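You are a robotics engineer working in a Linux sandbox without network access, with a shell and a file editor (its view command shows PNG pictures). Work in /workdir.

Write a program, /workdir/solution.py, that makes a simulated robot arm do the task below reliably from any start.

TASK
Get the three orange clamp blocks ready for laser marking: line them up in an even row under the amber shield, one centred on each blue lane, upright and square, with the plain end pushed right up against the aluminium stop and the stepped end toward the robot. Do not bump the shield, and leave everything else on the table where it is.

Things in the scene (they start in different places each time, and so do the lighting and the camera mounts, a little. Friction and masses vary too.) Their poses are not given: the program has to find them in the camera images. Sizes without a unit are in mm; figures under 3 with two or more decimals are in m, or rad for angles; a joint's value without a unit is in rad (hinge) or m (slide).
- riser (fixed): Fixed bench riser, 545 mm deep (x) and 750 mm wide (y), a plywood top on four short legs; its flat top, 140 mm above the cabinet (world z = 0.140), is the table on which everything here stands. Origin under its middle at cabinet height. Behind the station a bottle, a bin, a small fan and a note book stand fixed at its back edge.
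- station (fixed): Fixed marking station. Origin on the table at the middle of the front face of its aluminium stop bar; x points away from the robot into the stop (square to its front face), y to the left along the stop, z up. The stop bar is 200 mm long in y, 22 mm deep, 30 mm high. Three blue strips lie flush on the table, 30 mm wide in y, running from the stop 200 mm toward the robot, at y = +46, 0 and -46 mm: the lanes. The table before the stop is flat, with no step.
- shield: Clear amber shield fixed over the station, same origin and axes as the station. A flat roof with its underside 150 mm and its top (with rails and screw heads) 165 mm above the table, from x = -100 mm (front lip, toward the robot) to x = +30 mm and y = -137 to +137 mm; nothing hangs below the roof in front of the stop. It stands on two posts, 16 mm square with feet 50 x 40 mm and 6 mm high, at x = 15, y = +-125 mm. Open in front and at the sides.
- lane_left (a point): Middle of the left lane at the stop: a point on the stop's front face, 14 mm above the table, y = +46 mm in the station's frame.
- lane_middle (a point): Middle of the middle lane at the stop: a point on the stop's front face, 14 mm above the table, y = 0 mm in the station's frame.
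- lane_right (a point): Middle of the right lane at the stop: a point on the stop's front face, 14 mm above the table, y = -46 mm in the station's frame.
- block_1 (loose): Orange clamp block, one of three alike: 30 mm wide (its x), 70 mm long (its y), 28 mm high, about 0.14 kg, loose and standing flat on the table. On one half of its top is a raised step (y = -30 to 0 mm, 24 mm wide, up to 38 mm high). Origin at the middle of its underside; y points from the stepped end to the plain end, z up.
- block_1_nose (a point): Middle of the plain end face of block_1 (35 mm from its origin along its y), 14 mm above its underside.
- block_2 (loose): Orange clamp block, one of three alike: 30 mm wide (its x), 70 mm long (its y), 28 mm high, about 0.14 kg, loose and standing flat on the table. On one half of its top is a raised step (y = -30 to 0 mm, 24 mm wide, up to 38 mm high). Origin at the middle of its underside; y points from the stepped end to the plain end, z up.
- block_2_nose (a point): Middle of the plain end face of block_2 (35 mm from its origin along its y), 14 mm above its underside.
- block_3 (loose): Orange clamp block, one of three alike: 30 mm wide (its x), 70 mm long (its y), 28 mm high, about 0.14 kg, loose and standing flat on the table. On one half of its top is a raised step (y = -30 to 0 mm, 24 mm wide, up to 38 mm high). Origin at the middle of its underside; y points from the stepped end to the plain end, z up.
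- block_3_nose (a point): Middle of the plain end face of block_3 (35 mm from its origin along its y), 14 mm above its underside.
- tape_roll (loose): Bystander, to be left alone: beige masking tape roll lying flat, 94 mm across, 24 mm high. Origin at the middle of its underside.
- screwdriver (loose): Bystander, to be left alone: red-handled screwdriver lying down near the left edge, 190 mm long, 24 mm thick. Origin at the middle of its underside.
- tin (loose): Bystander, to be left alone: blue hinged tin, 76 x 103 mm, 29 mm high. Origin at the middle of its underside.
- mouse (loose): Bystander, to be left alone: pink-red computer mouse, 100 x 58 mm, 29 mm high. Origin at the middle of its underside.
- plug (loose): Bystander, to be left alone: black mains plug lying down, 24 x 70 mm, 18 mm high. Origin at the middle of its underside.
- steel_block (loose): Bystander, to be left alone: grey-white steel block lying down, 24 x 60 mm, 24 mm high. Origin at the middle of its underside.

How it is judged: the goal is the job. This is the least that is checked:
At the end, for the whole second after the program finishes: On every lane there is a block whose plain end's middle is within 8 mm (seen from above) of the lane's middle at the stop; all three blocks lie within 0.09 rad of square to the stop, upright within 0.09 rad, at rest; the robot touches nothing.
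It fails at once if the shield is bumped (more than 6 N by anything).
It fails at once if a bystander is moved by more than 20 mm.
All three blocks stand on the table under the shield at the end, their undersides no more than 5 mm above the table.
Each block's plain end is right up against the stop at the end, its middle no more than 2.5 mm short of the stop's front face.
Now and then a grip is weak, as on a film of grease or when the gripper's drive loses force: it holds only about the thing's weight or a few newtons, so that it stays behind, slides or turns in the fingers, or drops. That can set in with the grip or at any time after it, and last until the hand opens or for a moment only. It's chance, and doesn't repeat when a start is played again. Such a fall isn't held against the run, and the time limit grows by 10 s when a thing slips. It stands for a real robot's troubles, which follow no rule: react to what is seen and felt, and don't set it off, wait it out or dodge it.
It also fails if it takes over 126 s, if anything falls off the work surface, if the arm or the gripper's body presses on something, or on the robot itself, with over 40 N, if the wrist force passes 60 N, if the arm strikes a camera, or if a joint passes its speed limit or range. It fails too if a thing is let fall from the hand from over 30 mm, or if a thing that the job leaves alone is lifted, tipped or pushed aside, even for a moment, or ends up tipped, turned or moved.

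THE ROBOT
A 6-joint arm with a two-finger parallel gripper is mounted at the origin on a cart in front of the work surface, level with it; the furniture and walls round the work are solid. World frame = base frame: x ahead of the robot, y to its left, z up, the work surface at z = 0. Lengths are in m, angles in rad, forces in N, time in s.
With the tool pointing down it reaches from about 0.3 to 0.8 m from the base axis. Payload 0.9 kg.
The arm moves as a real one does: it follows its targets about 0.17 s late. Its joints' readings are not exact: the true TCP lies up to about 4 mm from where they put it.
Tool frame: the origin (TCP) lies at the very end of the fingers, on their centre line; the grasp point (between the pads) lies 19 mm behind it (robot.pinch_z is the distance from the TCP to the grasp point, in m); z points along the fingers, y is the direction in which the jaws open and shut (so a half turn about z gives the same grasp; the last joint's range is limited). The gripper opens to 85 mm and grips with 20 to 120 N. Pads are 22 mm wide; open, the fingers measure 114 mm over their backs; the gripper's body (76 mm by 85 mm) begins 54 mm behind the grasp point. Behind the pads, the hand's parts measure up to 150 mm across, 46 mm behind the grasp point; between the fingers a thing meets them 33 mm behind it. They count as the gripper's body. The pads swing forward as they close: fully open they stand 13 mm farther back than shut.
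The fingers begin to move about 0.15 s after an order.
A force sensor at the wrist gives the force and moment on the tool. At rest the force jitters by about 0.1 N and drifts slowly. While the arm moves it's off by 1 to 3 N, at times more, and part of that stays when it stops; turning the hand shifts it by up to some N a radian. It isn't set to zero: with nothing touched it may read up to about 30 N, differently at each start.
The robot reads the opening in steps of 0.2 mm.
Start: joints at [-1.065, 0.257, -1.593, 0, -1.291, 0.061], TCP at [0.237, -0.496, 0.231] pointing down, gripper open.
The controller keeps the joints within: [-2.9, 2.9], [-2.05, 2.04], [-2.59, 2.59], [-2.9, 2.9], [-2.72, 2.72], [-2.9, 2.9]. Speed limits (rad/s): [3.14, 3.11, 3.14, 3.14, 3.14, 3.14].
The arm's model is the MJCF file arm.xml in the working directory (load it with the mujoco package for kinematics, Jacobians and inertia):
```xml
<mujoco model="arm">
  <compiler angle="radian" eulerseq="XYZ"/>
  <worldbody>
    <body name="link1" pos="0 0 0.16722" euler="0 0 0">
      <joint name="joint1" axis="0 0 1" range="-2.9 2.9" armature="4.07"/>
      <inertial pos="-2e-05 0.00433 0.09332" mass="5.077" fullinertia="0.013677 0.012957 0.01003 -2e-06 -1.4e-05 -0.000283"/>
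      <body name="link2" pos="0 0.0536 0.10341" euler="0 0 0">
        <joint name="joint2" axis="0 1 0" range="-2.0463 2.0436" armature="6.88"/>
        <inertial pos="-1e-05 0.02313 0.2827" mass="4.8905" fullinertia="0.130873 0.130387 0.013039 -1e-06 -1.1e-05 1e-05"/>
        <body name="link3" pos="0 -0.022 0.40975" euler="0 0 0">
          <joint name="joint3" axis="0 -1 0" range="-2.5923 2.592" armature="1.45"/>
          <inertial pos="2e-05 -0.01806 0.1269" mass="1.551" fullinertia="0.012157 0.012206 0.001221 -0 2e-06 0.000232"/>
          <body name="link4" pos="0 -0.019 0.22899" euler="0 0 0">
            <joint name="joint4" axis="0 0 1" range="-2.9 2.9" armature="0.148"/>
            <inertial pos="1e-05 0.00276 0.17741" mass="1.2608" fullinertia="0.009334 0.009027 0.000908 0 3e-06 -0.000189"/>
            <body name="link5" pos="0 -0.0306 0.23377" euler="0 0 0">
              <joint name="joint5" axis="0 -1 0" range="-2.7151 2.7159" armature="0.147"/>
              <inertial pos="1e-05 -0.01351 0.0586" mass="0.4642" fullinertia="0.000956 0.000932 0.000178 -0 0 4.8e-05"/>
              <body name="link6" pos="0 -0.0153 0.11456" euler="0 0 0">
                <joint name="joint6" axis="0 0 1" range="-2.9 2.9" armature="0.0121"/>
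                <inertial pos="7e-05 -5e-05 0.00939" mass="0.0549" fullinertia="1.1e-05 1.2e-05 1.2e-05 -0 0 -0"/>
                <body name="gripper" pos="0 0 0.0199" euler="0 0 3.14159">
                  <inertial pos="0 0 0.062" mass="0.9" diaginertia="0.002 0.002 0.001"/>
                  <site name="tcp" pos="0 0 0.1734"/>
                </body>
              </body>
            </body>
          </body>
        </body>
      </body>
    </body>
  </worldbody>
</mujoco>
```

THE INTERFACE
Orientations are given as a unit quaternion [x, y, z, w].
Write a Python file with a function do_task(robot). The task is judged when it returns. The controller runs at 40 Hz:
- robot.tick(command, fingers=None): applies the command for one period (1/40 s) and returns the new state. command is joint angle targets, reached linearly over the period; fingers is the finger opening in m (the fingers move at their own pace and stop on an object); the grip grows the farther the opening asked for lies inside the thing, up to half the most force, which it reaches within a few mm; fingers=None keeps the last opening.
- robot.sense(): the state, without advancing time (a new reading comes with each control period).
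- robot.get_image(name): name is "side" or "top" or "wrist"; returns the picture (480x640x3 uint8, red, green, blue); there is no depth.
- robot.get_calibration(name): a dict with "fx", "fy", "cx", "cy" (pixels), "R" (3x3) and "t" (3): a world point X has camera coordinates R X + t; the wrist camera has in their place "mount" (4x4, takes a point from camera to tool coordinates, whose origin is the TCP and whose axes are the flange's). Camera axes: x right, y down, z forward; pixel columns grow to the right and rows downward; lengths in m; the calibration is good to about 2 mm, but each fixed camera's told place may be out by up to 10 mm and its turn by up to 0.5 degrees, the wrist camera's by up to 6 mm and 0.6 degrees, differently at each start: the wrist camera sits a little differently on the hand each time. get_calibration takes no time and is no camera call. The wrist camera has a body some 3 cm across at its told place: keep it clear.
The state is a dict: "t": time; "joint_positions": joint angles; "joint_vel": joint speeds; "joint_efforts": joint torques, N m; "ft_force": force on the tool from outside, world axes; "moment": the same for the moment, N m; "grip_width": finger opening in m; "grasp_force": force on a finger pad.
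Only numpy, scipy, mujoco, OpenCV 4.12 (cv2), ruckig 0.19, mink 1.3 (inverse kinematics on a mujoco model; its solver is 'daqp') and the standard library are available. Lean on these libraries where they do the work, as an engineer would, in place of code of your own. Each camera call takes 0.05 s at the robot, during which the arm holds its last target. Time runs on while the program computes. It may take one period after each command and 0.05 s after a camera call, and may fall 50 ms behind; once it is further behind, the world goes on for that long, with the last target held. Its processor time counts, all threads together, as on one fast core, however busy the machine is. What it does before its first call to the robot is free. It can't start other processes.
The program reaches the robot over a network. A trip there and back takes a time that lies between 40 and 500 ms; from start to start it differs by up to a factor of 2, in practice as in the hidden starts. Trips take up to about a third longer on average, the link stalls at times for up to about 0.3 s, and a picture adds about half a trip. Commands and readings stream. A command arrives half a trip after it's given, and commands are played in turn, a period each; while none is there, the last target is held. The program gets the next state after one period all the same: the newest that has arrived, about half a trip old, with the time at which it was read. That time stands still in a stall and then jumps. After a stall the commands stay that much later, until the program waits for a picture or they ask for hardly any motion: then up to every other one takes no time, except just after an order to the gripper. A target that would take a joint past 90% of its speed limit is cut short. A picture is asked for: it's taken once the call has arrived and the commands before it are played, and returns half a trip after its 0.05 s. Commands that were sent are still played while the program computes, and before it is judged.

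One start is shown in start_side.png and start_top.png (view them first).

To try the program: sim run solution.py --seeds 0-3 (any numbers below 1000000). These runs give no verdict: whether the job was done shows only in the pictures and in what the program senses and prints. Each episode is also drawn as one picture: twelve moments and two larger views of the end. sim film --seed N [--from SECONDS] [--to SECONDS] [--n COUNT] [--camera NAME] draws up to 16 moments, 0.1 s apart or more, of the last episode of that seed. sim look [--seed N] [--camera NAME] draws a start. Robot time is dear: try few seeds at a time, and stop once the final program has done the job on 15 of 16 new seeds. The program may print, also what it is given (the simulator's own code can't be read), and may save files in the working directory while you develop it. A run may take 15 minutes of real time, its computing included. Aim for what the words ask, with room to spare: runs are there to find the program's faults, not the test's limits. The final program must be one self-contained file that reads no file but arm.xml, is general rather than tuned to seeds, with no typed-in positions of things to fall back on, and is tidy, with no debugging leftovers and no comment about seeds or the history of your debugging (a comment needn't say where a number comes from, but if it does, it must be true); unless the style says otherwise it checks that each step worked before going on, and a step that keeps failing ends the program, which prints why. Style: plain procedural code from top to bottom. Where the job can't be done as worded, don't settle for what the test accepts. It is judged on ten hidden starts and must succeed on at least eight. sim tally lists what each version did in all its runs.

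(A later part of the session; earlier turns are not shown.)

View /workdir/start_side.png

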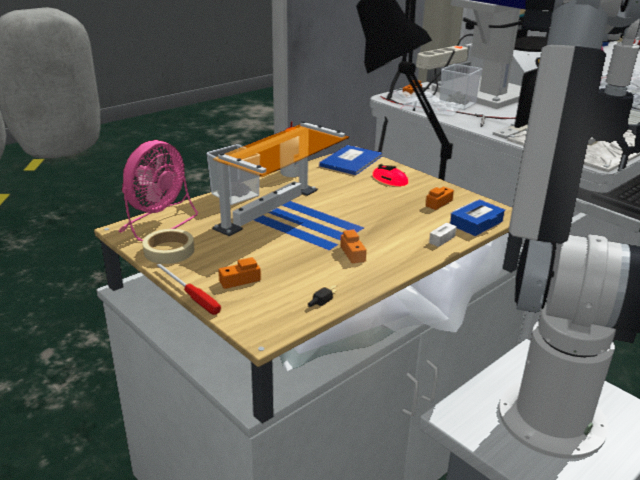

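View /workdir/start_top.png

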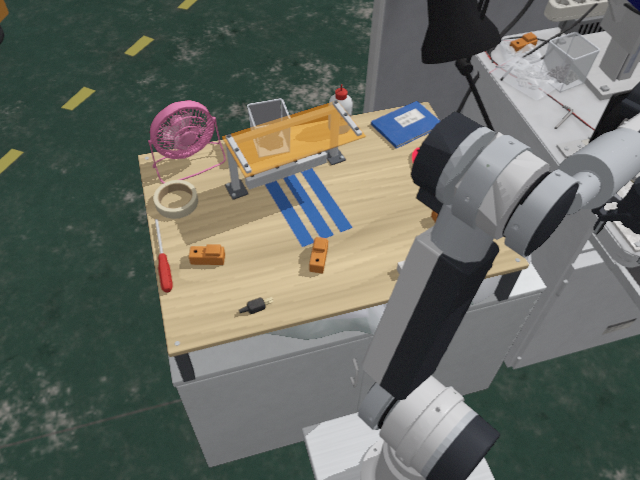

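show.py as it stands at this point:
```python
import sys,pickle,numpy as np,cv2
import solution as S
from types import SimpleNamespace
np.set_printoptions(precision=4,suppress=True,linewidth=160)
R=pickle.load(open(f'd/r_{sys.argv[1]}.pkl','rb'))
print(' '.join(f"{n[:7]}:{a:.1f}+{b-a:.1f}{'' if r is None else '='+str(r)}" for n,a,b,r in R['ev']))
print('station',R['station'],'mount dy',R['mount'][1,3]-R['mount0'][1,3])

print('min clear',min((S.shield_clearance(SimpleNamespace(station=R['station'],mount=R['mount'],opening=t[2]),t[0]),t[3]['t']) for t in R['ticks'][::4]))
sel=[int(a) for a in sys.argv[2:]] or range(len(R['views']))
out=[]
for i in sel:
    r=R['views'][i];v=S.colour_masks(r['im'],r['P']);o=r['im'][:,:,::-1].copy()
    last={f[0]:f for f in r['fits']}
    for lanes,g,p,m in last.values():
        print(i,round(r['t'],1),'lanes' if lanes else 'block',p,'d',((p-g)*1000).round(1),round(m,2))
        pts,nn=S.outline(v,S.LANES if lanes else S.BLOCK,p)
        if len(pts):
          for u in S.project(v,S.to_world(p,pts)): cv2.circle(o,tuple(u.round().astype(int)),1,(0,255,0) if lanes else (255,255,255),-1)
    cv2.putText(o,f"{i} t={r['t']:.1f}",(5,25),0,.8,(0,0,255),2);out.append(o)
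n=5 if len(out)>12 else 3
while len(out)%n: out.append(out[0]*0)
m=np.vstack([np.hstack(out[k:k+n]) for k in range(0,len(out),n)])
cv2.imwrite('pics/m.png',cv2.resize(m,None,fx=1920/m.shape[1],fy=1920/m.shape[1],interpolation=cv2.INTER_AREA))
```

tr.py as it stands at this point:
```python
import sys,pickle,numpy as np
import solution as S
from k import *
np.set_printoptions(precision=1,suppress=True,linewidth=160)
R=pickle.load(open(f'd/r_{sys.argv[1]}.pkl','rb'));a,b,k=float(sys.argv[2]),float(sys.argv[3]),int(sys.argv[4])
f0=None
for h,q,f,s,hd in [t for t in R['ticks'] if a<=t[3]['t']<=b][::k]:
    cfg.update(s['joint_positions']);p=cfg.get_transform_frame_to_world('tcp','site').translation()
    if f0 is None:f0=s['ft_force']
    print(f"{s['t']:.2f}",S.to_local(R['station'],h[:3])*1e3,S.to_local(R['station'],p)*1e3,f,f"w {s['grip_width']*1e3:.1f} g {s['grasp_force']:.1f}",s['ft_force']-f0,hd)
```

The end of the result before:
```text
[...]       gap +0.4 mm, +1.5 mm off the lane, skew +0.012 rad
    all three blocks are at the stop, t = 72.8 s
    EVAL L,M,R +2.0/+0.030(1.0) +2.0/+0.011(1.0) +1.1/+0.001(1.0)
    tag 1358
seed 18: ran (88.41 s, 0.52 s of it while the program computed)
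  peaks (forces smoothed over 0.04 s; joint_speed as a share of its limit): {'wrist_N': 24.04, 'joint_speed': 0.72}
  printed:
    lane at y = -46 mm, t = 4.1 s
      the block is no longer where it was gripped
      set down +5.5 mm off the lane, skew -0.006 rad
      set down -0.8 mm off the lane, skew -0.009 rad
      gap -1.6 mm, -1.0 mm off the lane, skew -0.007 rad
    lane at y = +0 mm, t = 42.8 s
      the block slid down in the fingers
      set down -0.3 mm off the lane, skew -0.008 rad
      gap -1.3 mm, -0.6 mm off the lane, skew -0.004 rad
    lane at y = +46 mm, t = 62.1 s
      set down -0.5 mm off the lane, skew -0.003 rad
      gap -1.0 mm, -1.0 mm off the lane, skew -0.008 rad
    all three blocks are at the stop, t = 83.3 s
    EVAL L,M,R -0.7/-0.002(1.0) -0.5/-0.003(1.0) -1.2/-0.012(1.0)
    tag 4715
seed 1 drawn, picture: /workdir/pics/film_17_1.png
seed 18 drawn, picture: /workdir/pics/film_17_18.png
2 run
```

```bash
cd /workdir; cat > fault.py <<'E'

_n=dict(carry=0,tick=0); _cb=carry_block; _t2=tick
def carry_block(job,goal,clutter):
    _n['carry']+=1; _n['tick']=0; _cb(job,goal,clutter)
def tick(job):
    _n['tick']+=1; o=job.opening
    if o==FIRM_GRIP and _n['carry']==2 and job.holding and 2<_n['tick']<42: job.opening=0.036
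    if o==FIRM_GRIP and _n['carry']==4 and job.holding and 25<_n['tick']<58: job.opening=0.033
    _t2(job); job.opening=o
E
cat solution.py hook.py fault.py > devf.py; sim run devf.py --seeds 1,21; cat solution.py
```

```text
seed 1: ran (79.38 s, 0.69 s of it while the program computed)
  peaks (forces smoothed over 0.04 s; joint_speed as a share of its limit): {'wrist_N': 23.7, 'joint_speed': 0.69}
  printed:
    lane at y = +46 mm, t = 4.1 s
      set down -0.2 mm off the lane, skew +0.015 rad
      gap +0.1 mm, +1.8 mm off the lane, skew +0.008 rad
    lane at y = +0 mm, t = 22.0 s
      the block is no longer where it was gripped
      set down -0.9 mm off the lane, skew +0.030 rad
      gap -0.1 mm, +0.5 mm off the lane, skew +0.001 rad
    lane at y = -46 mm, t = 47.9 s
      the block is no longer where it was gripped
      set down +0.2 mm off the lane, skew +0.007 rad
      gap -0.3 mm, +1.9 mm off the lane, skew +0.007 rad
    all three blocks are at the stop, t = 74.2 s
    EVAL L,M,R +1.6/+0.017(1.0) +0.3/+0.000(1.0) +1.7/-0.005(1.0)
    tag 1358
seed 21: ran (60.03 s, 0.49 s of it while the program computed)
  peaks (forces smoothed over 0.04 s; joint_speed as a share of its limit): {'wrist_N': 24.24, 'joint_speed': 0.71}
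  printed:
    lane at y = -46 mm, t = 4.0 s
      set down -0.2 mm off the lane, skew -0.010 rad
      gap -2.0 mm, -0.9 mm off the lane, skew -0.004 rad
    lane at y = +0 mm, t = 22.4 s
      the block is no longer where it was gripped
      set down -0.0 mm off the lane, skew -0.006 rad
      gap -1.7 mm, -0.8 mm off the lane, skew -0.003 rad
    lane at y = +46 mm, t = 47.9 s
      the block slipped out of the fingers
    stopped: every way to the next pose passes too near the shield
    tag 2913
seed 1 drawn, picture: /workdir/pics/film_19_1.png
seed 21 drawn, picture: /workdir/pics/film_19_21.png
2 run
"""Line up three clamp blocks on their lanes, against the stop under the shield.

Each block is picked with the hand leaning back, set down on its lane in front of the shield, and
pushed home with the shut fingers. A block whose plain end faces the robot is first set down
crosswise and picked again from its other end. Block and lanes are measured in the same wrist
picture, so that errors of the camera mount and of the arm cancel.

A thing's pose is [x, y, z, yaw, pitch]; a block's own x axis here points to its plain end.
A hand pose is [x, y, z, heading, tilt, spin]: the fingers point along the heading, tilted forward
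from straight down, and spin turns the hand about them (at 0 the camera is ahead of the fingers).
"""
from itertools import pairwise, product
from types import SimpleNamespace

import cv2
import mink
import mujoco
import numpy as np
from ruckig import InputParameter, Ruckig, Synchronization, Trajectory
from scipy.optimize import least_squares
from scipy.spatial.transform import Rotation

PERIOD = 1 / 40
TABLE = 0.140
REACH = (0.30, 0.80)

LANE_YS = (0.046, 0.0, -0.046)
HALF_LENGTH = 0.035
BODY = np.array(list(product((-0.035, 0.035), (-0.015, 0.015), (0.0, 0.028))))
STEP = np.array(list(product((-0.030, 0.0), (-0.012, 0.012), (0.026, 0.038))))
# Convex parts of a block as the cameras see it, with its rounded edges taken as bevels.
BLOCK = [np.vstack([box - np.sign(box - box.mean(axis=0)) * bevel * axes for axes in 1 - np.eye(3)])
         for box, bevel in ((BODY, 0.0023), (STEP, 0.001))]
HOLE = np.array([0.023, 0.0, 0.028])    # dark hole in the top of a block's plain half
# The lanes show 2 mm past the stop's face, under its rounded lower edge.
LANES = [np.array(list(product((-0.200, 0.002), (y - 0.015, y + 0.015), (0.0,)))) for y in LANE_YS]
ROOF = np.array(list(product((-0.100, 0.030), (-0.137, 0.137), (0.150, 0.165))))

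# Spheres (x, y, z, radius) round the hand in the tool frame.
BODY_SPHERES = [(0, 0, -z, 0.045) for z in np.arange(0.09, 0.29, 0.02)] + [(0, 0, -0.308, 0.10)]
OPEN_KNUCKLES = [(0, side * y, -z, 0.012) for side in (-1, 1)
                 for y, z in ((0.058, 0.060), (0.062, 0.082), (0.062, 0.104))]
SHUT_KNUCKLES = [(0, side * y, -z, 0.012) for side in (-1, 1) for y, z in ((0.040, 0.070), (0.056, 0.088))]
CAMERA_RADIUS = 0.022
FINGER_THICKNESS = 0.0145
FINGER_FREE_ROWS = 300                  # the fingers show only below this row of a wrist picture
WANTED_CLEARANCE, LEAST_CLEARANCE = 0.018, 0.010

GRIP_TILTS = np.radians([25, 35])
MAX_HEADING = np.radians(95)            # off the outward direction, so the wrist never leans outward
CROSSWISE = np.radians(80)
GRIP_HEIGHT, CLEAR_HEIGHT, HOVER_HEIGHT = 0.010, 0.052, 0.085
LOW_LIFT, HIGH_LIFT = 0.014, 0.045
FIRM_GRIP, LIGHT_GRIP = 0.027, 0.0297      # openings asked for on the 30 mm block
NARROW_OPENING, WIDE_OPENING = 0.042, 0.060
LANE_SPOT_X, TURN_SPOT_X = -0.160, -0.215      # where blocks are set down, in the station's frame

PUSH_TILTS = np.radians([32, 40])       # at the start and at the stop
PUSH_HEIGHT = 0.014
PUSH_LEAD = 0.006                       # the pushing edge lies this far ahead of the TCP
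SHORT_OF_STOP = 0.012
CONTACT_FORCE = 7.0
MAX_OFFSET, MAX_SKEW, MAX_GAP = 0.004, 0.05, 0.0025

FAST, CARRY, NEAR, PUSH, CREEP = 0.35, 0.20, 0.12, 0.06, 0.003
MAX_JOINT_SPEED = 2.3
MAX_PICKS = 6


class StepFailed(Exception):
    """A step of the job cannot be completed."""


# ---------------------------------------------------------------- geometry

def wrap(angle):
    return (angle + np.pi) % (2 * np.pi) - np.pi


def direction(yaw):
    return np.array([np.cos(yaw), np.sin(yaw), 0.0])


def bearing(point):
    return np.arctan2(point[1], point[0])


def to_world(pose, points):
    return Rotation.from_euler('ZY', pose[3:5]).apply(points) + pose[:3]


def to_local(pose, points):
    return Rotation.from_euler('ZY', pose[3:5]).apply(points - pose[:3], inverse=True)


def tool_frame(hand):
    frame = np.eye(4)
    frame[:3, :3] = Rotation.from_euler('ZYZ', [hand[3], np.pi - hand[4], np.pi + hand[5]]).as_matrix()
    frame[:3, 3] = hand[:3]
    return frame


def shifted(hand, offset):
    return np.r_[hand[:3] + offset, hand[3:]]


def drawn_back(hand, height):
    """The hand withdrawn along the line of its fingers to a height over the table."""
    rise = TABLE + height - hand[2]
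    return shifted(hand, -rise * np.tan(hand[4]) * direction(hand[3]) + [0, 0, rise])


def station_hand(station, x, y, height, tilt, spin=0.0):
    """Hand pose facing the stop, at (x, y) of the station's frame and a height over the table."""
    return np.r_[to_world(station, [x, y, 0.0])[:2], TABLE + height, station[3], tilt, spin]


def shield_clearance(job, hand):
    spheres = np.array(BODY_SPHERES + (SHUT_KNUCKLES if job.opening == 0.0 else OPEN_KNUCKLES)
                       + [(*job.mount[:3, 3], CAMERA_RADIUS)])
    frame = tool_frame(hand)
    centres = to_local(job.station, spheres[:, :3] @ frame[:3, :3].T + frame[:3, 3])
    nearest = np.clip(centres, ROOF.min(axis=0), ROOF.max(axis=0))
    return np.min(np.linalg.norm(centres - nearest, axis=1) - spheres[:, 3])


def path_clearance(job, corners):
    """Least distance to the shield along straight lines through the given hand poses."""
    return min(shield_clearance(job, hand)
               for start, goal in pairwise(corners) for hand in np.linspace(start, goal, 13))


def clearest_path(job, paths):
    """The first path that keeps well away from the shield, or else the one that keeps farthest."""
    best, best_clearance = None, LEAST_CLEARANCE
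    for path in paths:
        clearance = path_clearance(job, path)
        if clearance > WANTED_CLEARANCE:
            return path
        if clearance > best_clearance + 0.001:
            best, best_clearance = path, clearance
    if best is None:
        raise StepFailed('every way to the next pose passes too near the shield')
    return best


def route(job, start, goal):
    """Waypoints to the goal: straight, or drawn back toward the robot if the shield is in the way."""
    def behind(hand, x):
        return shifted(hand, min(0.0, x - to_local(job.station, hand[:3])[0]) * direction(job.station[3]))

    detours = [[start, behind(start, x), behind(goal, x), goal] for x in (-0.19, -0.225, -0.26)]
    return clearest_path(job, [[start, goal]] + detours)[1:]


def lane_error(station, block, lane_y):
    """Gap to the stop and offset from the lane of the block's plain end, and the block's skew."""
    nose = to_local(station, to_world(block, [HALF_LENGTH, 0.0, 0.0]))
    return -nose[0], nose[1] - lane_y, wrap(block[3] - station[3])


# ---------------------------------------------------------------- motion

def forward_kinematics(job, joints):
    job.arm.update(joints)
    return job.arm.get_transform_frame_to_world('tcp', 'site').as_matrix()


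def inverse_kinematics(job, hand, joints):
    """Joint angles for a hand pose, searched from `joints`; None if it is out of reach."""
    job.arm.update(joints)
    job.tcp_task.set_target(mink.SE3.from_matrix(tool_frame(hand)))
    for _ in range(30):
        step = mink.solve_ik(job.arm, [job.tcp_task], 1.0, 'daqp', damping=1e-8, limits=job.limits)
        job.arm.integrate_inplace(step, 1.0)
        if np.linalg.norm(job.tcp_task.compute_error(job.arm)) < 1e-4:
            return job.arm.q
    return None


def tick(job):
    """Send the present joint targets and opening for one period; note where a held block goes missing."""
    job.state = job.robot.tick(job.joints, job.opening)
    if job.holding and job.state['grip_width'] < FIRM_GRIP + 0.001 and job.state['grasp_force'] < 1.0:
        job.holding = False
        frame = forward_kinematics(job, job.state['joint_positions'])
        job.lost_at = np.r_[frame[:2, 3], TABLE, bearing(frame[:3, 0]), 0.0]


def hold(job, seconds):
    for _ in range(round(seconds / PERIOD)):
        tick(job)


def step_to(job, hand):
    joints = inverse_kinematics(job, hand, job.joints)
    if joints is None:
        raise StepFailed(f'the arm cannot reach {np.round(hand, 3)}')
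    job.hand, job.joints = hand, joints
    tick(job)


def move(job, goal, speed):
    """Move the hand along a straight line, refusing one that comes near the shield."""
    if path_clearance(job, [job.hand, goal]) < LEAST_CLEARANCE:
        raise StepFailed(f'the way to {np.round(goal, 3)} passes too near the shield')
    plan = InputParameter(6)
    plan.current_position, plan.target_position = list(job.hand), list(goal)
    plan.max_velocity = [speed] * 3 + [1.9, 0.8, 2.2]
    plan.max_acceleration = [0.8] * 3 + [4.5, 3.0, 7.0]
    plan.max_jerk = [8.0] * 3 + [40.0, 30.0, 60.0]
    plan.synchronization = Synchronization.Phase
    path = Trajectory(6)
    Ruckig(6).calculate(plan, path)
    t, pace = 0.0, 1.0
    while t < path.duration:
        t, before = t + pace * PERIOD, job.joints
        step_to(job, np.array(path.at_time(min(t, path.duration))[0]))
        joint_speed = np.abs(job.joints - before).max() / (pace * PERIOD)
        pace = MAX_JOINT_SPEED / max(joint_speed, MAX_JOINT_SPEED)


def rise_and_open(job):
    """Withdraw the fingers from among the things on the table, then open them wide."""
    height = HOVER_HEIGHT if job.opening == 0.0 else CLEAR_HEIGHT
    if job.hand[2] < TABLE + height:
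        move(job, drawn_back(job.hand, height), FAST)
    job.opening = WIDE_OPENING


def travel(job, goal):
    for waypoint in route(job, job.hand, goal):
        move(job, waypoint, FAST)


# ---------------------------------------------------------------- vision

def take_picture(job, camera='wrist'):
    """A picture with its colour masks and its projection matrix."""
    if camera == 'wrist':
        hold(job, 0.4)
    image = job.robot.get_image(camera)
    job.state = job.robot.sense()
    lens = job.robot.get_calibration(camera)
    if camera == 'wrist':
        extrinsics = np.linalg.inv(forward_kinematics(job, job.state['joint_positions']) @ job.mount)[:3]
    else:
        extrinsics = np.c_[lens['R'], lens['t']]
    intrinsics = np.array([[lens['fx'], 0, lens['cx']], [0, lens['fy'], lens['cy']], [0, 0, 1]])
    return colour_masks(image, intrinsics @ extrinsics)


def colour_masks(image, projection):
    smooth = cv2.GaussianBlur(image, (3, 3), 0.6)
    hue, saturation, value = cv2.split(cv2.cvtColor(smooth, cv2.COLOR_RGB2HSV).astype(np.int16))
    red, _, blue = cv2.split(smooth.astype(np.float32))
    # About -0.5 on wood, 0 on grey and above 0.1 on the lanes, in light and in shade.
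    blueness = np.clip(np.log((blue + 4) / (red + 4)), -0.4, 0.4)
    dark = (value < 36) & (np.abs(blue - red) < 14)
    orange = (hue >= 6) & (hue <= 24) & (saturation + 6 * (17 - hue) > 150) & ~dark
    orange = cv2.morphologyEx(orange.astype(np.uint8), cv2.MORPH_OPEN, np.ones((3, 3))) > 0
    wood = (hue >= 10) & (hue <= 35) & (saturation > 30) & ~dark & ~orange
    # The fingers are black, with grey pads beside the black.
    black = cv2.morphologyEx(dark.astype(np.uint8), cv2.MORPH_OPEN, np.ones((3, 3)))
    black[:FINGER_FREE_ROWS] = 0
    fingers = dark | ((cv2.dilate(black, np.ones((41, 41))) > 0) & ~(orange | wood) & (blueness < 0.15))
    return SimpleNamespace(projection=projection, value=value, blueness=blueness, orange=orange, wood=wood,
                           fingers=fingers)


def project(view, points):
    pixels = points @ view.projection[:, :3].T + view.projection[:, 3]
    return pixels[..., :2] / pixels[..., 2:]


def plane_to_image(view, z):
    p = view.projection
    return np.c_[p[:, 0], p[:, 1], p[:, 2] * z + p[:, 3]]


def back_project(view, pixels, z):
    points = np.c_[pixels, np.ones(len(pixels))] @ np.linalg.inv(plane_to_image(view, z)).T
    return points[:, :2] / points[:, 2:]


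def sample(mask, pixels):
    """Values of a mask at an array of pixel positions (rows x columns x 2)."""
    return cv2.remap(mask.astype(np.float32), pixels.astype(np.float32), None, cv2.INTER_LINEAR,
                     borderMode=cv2.BORDER_REPLICATE)


def silhouette(view, parts, pose):
    mask = np.zeros(view.value.shape, np.uint8)
    for part in parts:
        corners = np.round(16 * project(view, to_world(pose, part))).astype(np.int32)
        cv2.fillConvexPoly(mask, cv2.convexHull(corners), 1, shift=4)
    return mask


def outline(view, parts, pose):
    """Model points along the silhouette inside the picture, and their outward normals in it."""
    corners = [project(view, to_world(pose, part)).astype(np.float32) for part in parts]
    points, normals = [], []
    for part, pixels in zip(parts, corners):
        hull = cv2.convexHull(pixels, returnPoints=False).ravel()
        for a, b in zip(hull, np.roll(hull, -1)):
            length = np.linalg.norm(part[b] - part[a])
            shares = np.arange(0.004, length - 0.003, 0.003) / length
            du, dv = pixels[b] - pixels[a]
            points += [part[a] + share * (part[b] - part[a]) for share in shares]
            normals += [np.array([dv, -du]) / np.hypot(du, dv)] * len(shares)
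    points, normals = np.array(points), np.array(normals)
    outside = project(view, to_world(pose, points)) + 2 * normals
    keep = np.all((outside > 4) & (outside < np.array(view.value.shape[::-1]) - 5), axis=1)
    keep &= sample(silhouette(view, parts, pose), outside[None])[0] < 0.5
    return points[keep], normals[keep]
< truncated lines 351-456 >
... in (0.0, np.pi)]
        block = max(both_ways, key=lambda pose: overlap(pose) - 0.1 * hole_brightness(view, pose))
        if overlap(block) > 0.7:
            blocks.append(block)
    return blocks


def find_clutter(view, station):
    """Table points in a wrist picture that are covered by something other than a block or a lane."""
    known = cv2.dilate(silhouette(view, LANES, station), np.ones((45, 45))) | view.wood
    for contour in cv2.findContours(view.orange.astype(np.uint8), cv2.RETR_EXTERNAL, cv2.CHAIN_APPROX_SIMPLE)[0]:
        cv2.fillConvexPoly(known, cv2.convexHull(contour), 1)
    clutter = cv2.morphologyEx(1 - known, cv2.MORPH_OPEN, np.ones((7, 7)))
    rows, columns = np.nonzero(clutter[:FINGER_FREE_ROWS:4, ::4])
    return back_project(view, 4.0 * np.c_[columns, rows], TABLE)


# ---------------------------------------------------------------- steps of the job

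def survey(job):
    """Find the station and the three blocks in a fixed camera's picture."""
    for camera in ('side', 'top', 'side'):
        view = take_picture(job, camera)
        job.station, matched = fit_lanes(view, search_lanes(view), height_slack=0.0, searches=(5, 3))
        blocks = search_blocks(view, job.station)
        if matched > 0.7 and len(blocks) == 3:
            return blocks
    raise StepFailed(f'found {len(blocks)} blocks and {matched:.0%} of the lanes\' outline')


def locate_station(job):
    """Measure the station with the wrist camera, from above the near end of the lanes."""
    move(job, shifted(job.hand, [0, 0, 0.05]), FAST)
    travel(job, station_hand(job.station, -0.25, 0.0, 0.15, GRIP_TILTS[0]))
    for _ in range(3):
        view = take_picture(job)
        station, matched = fit_lanes(view, search_lanes(view))
        if matched > 0.85 and np.linalg.norm(station[:2] - job.station[:2]) < 0.06:
            job.station = np.r_[station[:2], TABLE, station[3:]]
            job.station_from_above = job.station_at_stop = station
            job.clutter = find_clutter(view, station)
            return
    raise StepFailed('the wrist camera does not find the lanes where the fixed camera saw them')


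def choose_push_spin(job):
    """Turn the camera to the side that leaves the wrist's last joint the most room while pushing."""
    def last_joint(spin):
        joints, worst = job.joints, 0.0
        for lane_y, (x, tilt) in product(LANE_YS, zip((-0.22, -0.076), PUSH_TILTS)):
            joints = inverse_kinematics(job, station_hand(job.station, x, lane_y, PUSH_HEIGHT, tilt, spin), joints)
            if joints is None:
                return np.inf
            worst = max(worst, abs(joints[5]))
        return worst

    return min((np.pi / 2, -np.pi / 2), key=last_joint)


def plan_grip(job, block):
    """Hand poses from hovering over the block down to gripping it, if possible facing its plain end."""
    headings = [wrap(block[3] + flip - bearing(block)) for flip in (0.0, np.pi)]
    paths = []
    for heading, tilt, back in product(headings, GRIP_TILTS, (0.0, 0.02, 0.04)):
        if abs(heading) < MAX_HEADING:
            grip = np.r_[block[:2], TABLE + GRIP_HEIGHT, bearing(block) + heading, tilt, 0.0]
            hover = shifted(drawn_back(grip, HOVER_HEIGHT), -back * direction(job.station[3]))
            paths.append([hover, drawn_back(grip, CLEAR_HEIGHT), grip])
    return clearest_path(job, paths)


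def nearest_blocks(job, view, guess):
    """The blocks in a picture other than those that wait for their turn, nearest to the guess first."""
    blocks = [block for block in search_blocks(view, job.station)
              if all(np.linalg.norm(block[:2] - other[:2]) > 0.05 for other in job.waiting)]
    return sorted(blocks, key=lambda block: np.linalg.norm(block[:2] - guess[:2]))


def inspect_block(job, guess):
    """Hover over the place where a block should be and measure it; returns its pose and the view."""
    rise_and_open(job)
    for camera in (None, 'side', 'top'):
        if camera:
            guess = (nearest_blocks(job, take_picture(job, camera), guess) + [guess])[0]
        travel(job, plan_grip(job, guess)[0])
        view = take_picture(job)
        for block in nearest_blocks(job, view, guess):
            if hole_brightness(view, block) < 0.6:
                return fit_block(view, block, height_slack=0.004, searches=(8, 4))[0], view
    raise StepFailed('no upright block is to be seen where one was expected')


def grip_block(job, block, clutter):
    """Reach down, opened as wide as the things nearby allow, and grip; True if the block is held."""
    hover, above, grip = plan_grip(job, block)
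    nearby = to_local(block, np.c_[clutter, np.full(len(clutter), TABLE)])
    room = np.min(np.abs(nearby[np.abs(nearby[:, 0]) < 0.03, 1]), initial=1.0)
    if abs(grip[3] - job.hand[3]) > 0.5:
        travel(job, hover)
    job.opening = np.clip(2 * (room - FINGER_THICKNESS - 0.008), NARROW_OPENING, WIDE_OPENING)
    travel(job, above)
    move(job, grip, NEAR)
    hold(job, 0.2)
    job.opening = FIRM_GRIP
    widths = []
    for _ in range(round(2.5 / PERIOD)):
        tick(job)
        widths.append(job.state['grip_width'])
        if widths[-1] < 0.033 and len(widths) > 6 and widths[-6] - widths[-1] < 0.0003:
            break
    job.holding = FIRM_GRIP + 0.001 < widths[-1] < 0.033
    return job.holding


def release(job):
    job.holding, job.opening = False, max(NARROW_OPENING, job.state['grip_width'] + 0.01)
    hold(job, 0.4)


def is_free(job, corners, clutter):
    """Whether a block carried just off the table through these hand poses stays clear of everything."""
    way = np.vstack([np.linspace(start[:2], goal[:2], 20) for start, goal in pairwise(corners)])
    to_clutter, to_blocks = (np.min(np.linalg.norm(things[:, None] - way, axis=2), initial=1.0)
                             for things in (clutter, np.reshape(job.waiting, (-1, 5))[:, :2]))
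    return to_clutter > 0.045 and to_blocks > 0.09


def carry_block(job, goal, clutter):
    """Carry the held block to a hand pose: low if the way is free, otherwise over everything."""
    lifted = shifted(job.hand, [0, 0, LOW_LIFT])
    path = [lifted] + route(job, lifted, goal)
    low = is_free(job, path, clutter)
    if not low:
        higher = [0, 0, HIGH_LIFT - LOW_LIFT]
        path = [shifted(lifted, higher)] + route(job, shifted(lifted, higher), shifted(goal, higher))
    for waypoint in path:
        move(job, waypoint, CARRY)
    hold(job, 0.15 if low else 0.7)
    if job.holding and not low:
        move(job, goal, NEAR)


def place_block(job, block, clutter, spot, yaw):
    """Bring the held block to a spot (x, y) and yaw of the station's frame and set it down there.

    Returns the block's pose as last known, and whether it was set down as intended.
    """
    turn = wrap(job.station[3] + yaw - block[3])
    expected = np.r_[to_world(job.station, [*spot, LOW_LIFT]), block[3] + turn, 0.0]
    heading = wrap(job.hand[3] + turn)
    carry_block(job, np.r_[expected[:3] + [0, 0, GRIP_HEIGHT], heading, job.hand[4:]], clutter)
    if not job.holding:
        print('  the block slipped out of the fingers')
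        return job.lost_at, False

    # Held lightly, a block that meets the table early slides in the pads and does not load the wrist.
    job.holding, job.opening = False, LIGHT_GRIP
    view = take_picture(job)
    held, matched = fit_block(view, expected, height_slack=0.01, yaw_slack=0.0, searches=(40, 20, 8, 4))
    if matched < 0.85:
        print('  the block is no longer where it was gripped')
        release(job)
        return np.r_[expected[:2], TABLE, expected[3:]], False
    station, matched = fit_lanes(view, job.station_from_above)
    if matched < 0.5:
        station = job.station_from_above
    along, across = direction(heading), direction(heading + np.pi / 2)
    in_hand, height = held[:3] - expected[:3], held[2] - station[2]
    if height < LOW_LIFT / 2:
        print('  the block slid down in the fingers')
    goal = shifted(job.hand, (to_world(station, [*spot, 0.0]) - held[:3]) @ across * across)
    goal[2] -= np.clip(height + 0.001, 0.0, LOW_LIFT)
    goal[3] += wrap(station[3] + yaw - held[3])
    move(job, goal, PUSH)
    hold(job, 0.45)
    release(job)

    # A held block lies midway between the pads, which shows the camera's sideways mounting error.
    job.mount[1, 3] += in_hand @ across
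    return np.r_[(job.hand[:3] + in_hand @ along * along)[:2], TABLE, station[3] + yaw, 0.0], True


def measure_on_lane(job, station, x, lane_y):
    """Measure the lanes and the block expected at (x, lane_y); the block is None if it is not there."""
    view = take_picture(job)
    station, matched = fit_lanes(view, station)
    if matched < 0.5:
        raise StepFailed('the lanes are not visible in the wrist picture')
    block, matched = fit_block(view, np.r_[to_world(station, [x, lane_y, 0.0]), station[3], 0.0])
    return station, block if matched > 0.45 else None


def measure_at_stop(job, gap, lane_y):
    """Gap, offset and skew of the block near the stop.

    Blocks come to hide the ends of the lanes, so each measurement starts from the one before.
    """
    job.station_at_stop, block = measure_on_lane(job, job.station_at_stop, -HALF_LENGTH - gap, lane_y)
    if block is None:
        raise StepFailed('the block is not on its lane after the push')
    return lane_error(job.station_at_stop, block, lane_y)


def creep_to_stop(job, ahead, distance):
    """Creep ahead by up to `distance` until the stop is felt, then back off; True if it is felt."""
    free_force = job.state['ft_force']
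    limit = job.hand[:3] @ ahead + distance
    for _ in range(round(8.0 / PERIOD)):
        felt = (free_force - job.state['ft_force']) @ ahead > CONTACT_FORCE
        # The readings come late and the arm is stiff, so the target may lead them only a little.
        reached = forward_kinematics(job, job.state['joint_positions'])[:3, 3] @ ahead
        target = job.hand[:3] @ ahead
        if felt or reached > limit or shield_clearance(job, job.hand) < LEAST_CLEARANCE + 0.001:
            break
        step_to(job, shifted(job.hand, CREEP * PERIOD * ahead if target < reached + 0.0015 else 0.0))
    move(job, shifted(job.hand, -0.004 * ahead), PUSH)
    return felt


def push_along_lane(job, block, lane_y):
    """Push a block that was set down on its lane to just short of the stop.

    Returns None when that is done, or the block's pose if it stands badly and must be picked again.
    """
    behind = np.r_[block[:2], TABLE + PUSH_HEIGHT, job.hand[3:]]
    behind = shifted(behind, -(HALF_LENGTH + 0.028) * direction(job.station[3]))
    move(job, behind, CARRY)
    job.opening = 0.0
    move(job, np.r_[behind[:4], PUSH_TILTS[0], job.push_spin], CARRY)
    station, seen = measure_on_lane(job, job.station_at_stop, to_local(job.station, block[:3])[0], lane_y)
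    if seen is None:
        print('  the block is not where it was set down')
        return block
    offset, skew = to_local(station, seen[:3])[1] - lane_y, wrap(seen[3] - station[3])
    print(f'  set down {offset * 1000:+.1f} mm off the lane, skew {skew:+.3f} rad')
    if abs(offset) > MAX_OFFSET or abs(skew) > 2 * MAX_SKEW:
        return np.r_[seen[:2], TABLE, seen[3:]]
    run = -to_local(station, job.hand[:3])[0] - 2 * HALF_LENGTH - PUSH_LEAD - SHORT_OF_STOP
    goal = job.hand[:3] + run * direction(station[3]) - offset * direction(station[3] + np.pi / 2)
    move(job, np.r_[goal, station[3], PUSH_TILTS[1], job.push_spin], PUSH)
    return None


def seat_block(job, lane_y):
    """Press the block against the stop, check that it is there, and withdraw; True if it stands true."""
    ahead = direction(job.hand[3])
    gap, _, _ = measure_at_stop(job, SHORT_OF_STOP, lane_y)
    move(job, shifted(job.hand, np.clip(gap - 0.003, 0.0, SHORT_OF_STOP) * ahead), PUSH)
    for _ in range(3):
        felt = creep_to_stop(job, ahead, 0.012)
        gap, offset, skew = measure_at_stop(job, 0.0, lane_y)
        print(f'  gap {gap * 1000:+.1f} mm, {offset * 1000:+.1f} mm off the lane, skew {skew:+.3f} rad')
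        if felt and gap < MAX_GAP:
            move(job, shifted(job.hand, -0.08 * ahead), FAST)
            return abs(offset) < MAX_OFFSET and abs(skew) < MAX_SKEW
    raise StepFailed('the block does not come up against the stop')


def deliver_block(job, block, lane_y):
    """Bring one block along its lane to just short of the stop, picking it again as often as needed."""
    for _ in range(MAX_PICKS):
        block, view = inspect_block(job, block)
        clutter = np.vstack([job.clutter, find_clutter(view, job.station)])
        if not grip_block(job, block, clutter):
            print('the grip missed the block')
            release(job)
        elif abs(wrap(block[3] - job.hand[3])) > np.pi / 2:
            spot = (TURN_SPOT_X, 0.0)
            outward = bearing(to_world(job.station, [*spot, 0.0]))
            side = np.sign(wrap(block[3] - outward))
            block, _ = place_block(job, block, clutter, spot, outward + side * CROSSWISE - job.station[3])
        else:
            block, on_lane = place_block(job, block, clutter, (LANE_SPOT_X, lane_y), 0.0)
            if on_lane:
                block = push_along_lane(job, block, lane_y)
                if block is None:
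                    return
    raise StepFailed(f'a block is still not on its lane after {MAX_PICKS} picks')


def start_job(robot):
    model = mujoco.MjModel.from_xml_path('arm.xml')
    job = SimpleNamespace(robot=robot, arm=mink.Configuration(model), limits=[mink.ConfigurationLimit(model)],
                          tcp_task=mink.FrameTask('tcp', 'site', 1.0, 0.3, lm_damping=0.1),
                          opening=WIDE_OPENING, holding=False, lost_at=None, state=robot.sense(),
                          mount=np.array(robot.get_calibration('wrist')['mount']))
    job.joints = np.array(job.state['joint_positions'])
    frame = forward_kinematics(job, job.joints)
    job.hand = np.r_[frame[:3, 3], bearing(frame[:3, 0]), 0.0, 0.0]
    return job


def do_task(robot):
    job = start_job(robot)
    try:
        blocks = survey(job)
        locate_station(job)
        job.push_spin = choose_push_spin(job)
        # Nearest block first, to clear the lanes; farthest lane from the camera first, to keep its view.
        mouth = to_world(job.station, [TURN_SPOT_X, 0.0, 0.0])
        job.waiting = sorted(blocks, key=lambda block: np.linalg.norm(block[:3] - mouth))
        for lane_y in sorted(LANE_YS, reverse=bool(job.push_spin > 0)):
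            print(f'lane at y = {lane_y * 1000:+.0f} mm, t = {job.state["t"]:.1f} s')
            deliver_block(job, job.waiting.pop(0), lane_y)
            if not seat_block(job, lane_y):
                print('  warning: this block is at the stop, but off centre or askew')
        print(f'all three blocks are at the stop, t = {job.state["t"]:.1f} s')
    except StepFailed as reason:
        print(f'stopped: {reason}')
    hold(job, 0.3)
```

```bash
cd /workdir; python show.py 2913 9 10 11 12 13 14 2>&1 | tail -15; python tr.py 2913 52 60 10
```

View /workdir/pics/m.png

View /workdir/pics/film_19_21.png

```text
survey:0.0+0.2 locate_:0.2+3.7 inspect:4.0+2.4 grip_bl:6.3+2.1=True is_free:8.4+0.0=True place_b:8.4+3.9 push_al:12.3+4.9 creep_t:18.4+2.6=True seat_bl:17.2+5.2 inspect:22.4+2.8 grip_bl:25.2+2.1=True is_free:27.3+0.0=True place_b:27.3+3.3 inspect:30.6+1.8 grip_bl:32.4+2.2=True is_free:34.5+0.0=True place_b:34.5+3.1 push_al:37.6+5.0 creep_t:43.8+2.6=True seat_bl:42.7+5.2 inspect:47.9+3.1 grip_bl:51.0+2.2=True is_free:53.1+0.0=True place_b:53.1+2.5 inspect:55.6+2.5
station [ 0.6974  0.0156  0.14   -0.1587  0.    ] mount dy -0.0004167148356995082
min clear (np.float64(0.018658564206475294), 56.6083)
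9 32.4 block [0.5498 0.0426 0.142  0.0509 0.    ] d [-0.1 -0.1  2.  -1.7  0. ] 1.0
10 36.4 block [ 0.5397  0.041   0.1572 -0.1587  0.    ] d [0.2 0.1 3.2 0.  0. ] 0.97
10 36.4 lanes [ 0.696   0.0182  0.1448 -0.1563  0.    ] d [-1.5  2.6 -0.8  2.5  0. ] 0.88
11 40.3 lanes [ 0.6951  0.0212  0.1452 -0.159   0.    ] d [ 1.5  0.5  1.1 -2.5  0. ] 1.0
11 40.3 block [ 0.538   0.0463  0.1452 -0.1652  0.    ] d [ 0.7 -0.1  0.  -6.2  0. ] 0.93
12 43.5 lanes [ 0.6952  0.0208  0.1437 -0.158   0.    ] d [ 1.6  0.1 -0.4 -1.4  0. ] 1.0
12 43.5 block [ 0.6482  0.0275  0.1437 -0.1632  0.    ] d [-0.6 -0.7  0.  -5.2  0. ] 0.72
13 47.1 lanes [ 0.6948  0.0207  0.1437 -0.1579  0.    ] d [-0.4 -0.1 -0.1  0.1  0. ] 1.0
13 47.1 block [ 0.6618  0.0253  0.1437 -0.1606  0.    ] d [ 1.6 -1.   0.  -2.7  0. ] 0.82
14 51.0 block [ 0.5116 -0.264   0.1403  3.8555  0.    ] d [-0.1 -0.   0.3  0.   0. ] 1.0
52.01 [-141.3 -307.8   16.6] [-153.3 -320.9   51.1] 0.06 w 59.9 g 0.0 [0. 0. 0.] False
52.25 [-139.3 -305.5   10. ] [-144.4 -314.9   35.1] 0.06 w 59.9 g 0.0 [ 0.5  0.1 -1.1] False
52.49 [-139.3 -305.5   10. ] [-140.2 -306.3   12.7] 0.027 w 59.9 g 0.0 [ 0.8  0.2 -1. ] False
52.75 [-139.3 -305.5   10. ] [-139.1 -305.8   10.7] 0.027 w 59.9 g 0.0 [ 0.2 -0.2 -0.2] False
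53.01 [-139.3 -305.5   10. ] [-139.  -305.8   10.5] 0.027 w 28.9 g 62.0 [-3.8 -2.  12.4] False
53.26 [-139.3 -305.5   14.1] [-139.  -305.8   10.4] 0.027 w 28.9 g 62.0 [-3.8 -1.8 12.5] True
53.51 [-139.3 -305.5   24. ] [-139.  -305.8   10.4] 0.027 w 28.9 g 62.0 [-3.8 -1.7 12.6] True
53.77 [-143.2 -289.6   24. ] [-140.5 -304.2   16.8] 0.033 w 28.9 g 60.1 [-0.4 -0.4 -1.9] True
53.98 [-155.  -242.2   24. ] [-140.  -302.4   22.9] 0.033 w 28.9 g 60.1 [ 0.1 -0.3 -2.9] True
54.25 [-167.  -193.5   24. ] [-146.6 -269.2   25.5] 0.033 w 32.9 g 0.2 [-0.5 -0.4 -1.2] True
54.51 [-179.1 -144.8   24. ] [-157.7 -222.8   25.5] 0.033 w 32.9 g 0.2 [ 0.  -1.2 -1.3] True
54.77 [-191.2  -96.1   24. ] [-169.5 -174.9   25.5] 0.027 w 32.9 g 0.1 [-0.4 -0.4 -0.1] True
55.01 [-203.3  -47.4   24. ] [-181.1 -128.    25.5] 0.027 w 27.2 g 0.0 [ 0.4 -0.8  0.4] False
55.25 [-213.6   -5.8   24. ] [-193.4  -80.7   25.8] 0.027 w 27.0 g 0.0 [ 0.3 -0.3 -1.6] False
55.52 [-215.   -0.   24.] [-207.7  -29.3   26.4] 0.027 w 27.0 g 0.0 [-0.3  0.1 -1.3] False
55.74 [-213.7   -2.8   30.5] [-214.2   -3.4   25.7] 0.027 w 27.0 g 0.0 [ 0.2  0.9 -0.2] False
55.98 [-209.6  -11.7   51.7] [-214.9   -0.8   24.7] 0.027 w 27.0 g 0.0 [-0.  -0.4 -1.1] False
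56.26 [-208.7  -18.4   53.4] [-211.9   -6.6   40.6] 0.06 w 27.0 g 0.0 [-0.2 -0.2 -0.8] False
56.50 [-202.5  -68.    63.9] [-209.5  -12.4   51.1] 0.06 w 35.4 g 0.0 [-0.4 -0.  -0.6] False
56.75 [-193.6 -139.2   79. ] [-205.1  -32.4   57.4] 0.06 w 59.9 g 0.0 [ 0.6  1.2 -0.3] False
57.01 [-190.  -167.4   84.9] [-197.1  -96.1   71. ] 0.06 w 59.9 g 0.0 [ 0.4 -0.2 -1.2] False
57.22 [-185.1 -167.7   85. ] [-194.  -146.1   79.5] 0.06 w 59.9 g 0.0 [-0.4 -1.3 -1. ] False
57.49 [-181.9 -167.7   85. ] [-190.6 -166.5   84.9] 0.06 w 59.9 g 0.0 [-0.2 -0.4 -0.8] False
57.75 [-181.9 -167.7   85. ] [-183.2 -168.3   86.3] 0.06 w 59.9 g 0.0 [-0.2 -0.2 -1. ] False
58.41 [-181.9 -167.7   85. ] [-182.  -167.9   85. ] 0.06 w 59.9 g 0.0 [ 0.3 -0.2 -0.6] False
```

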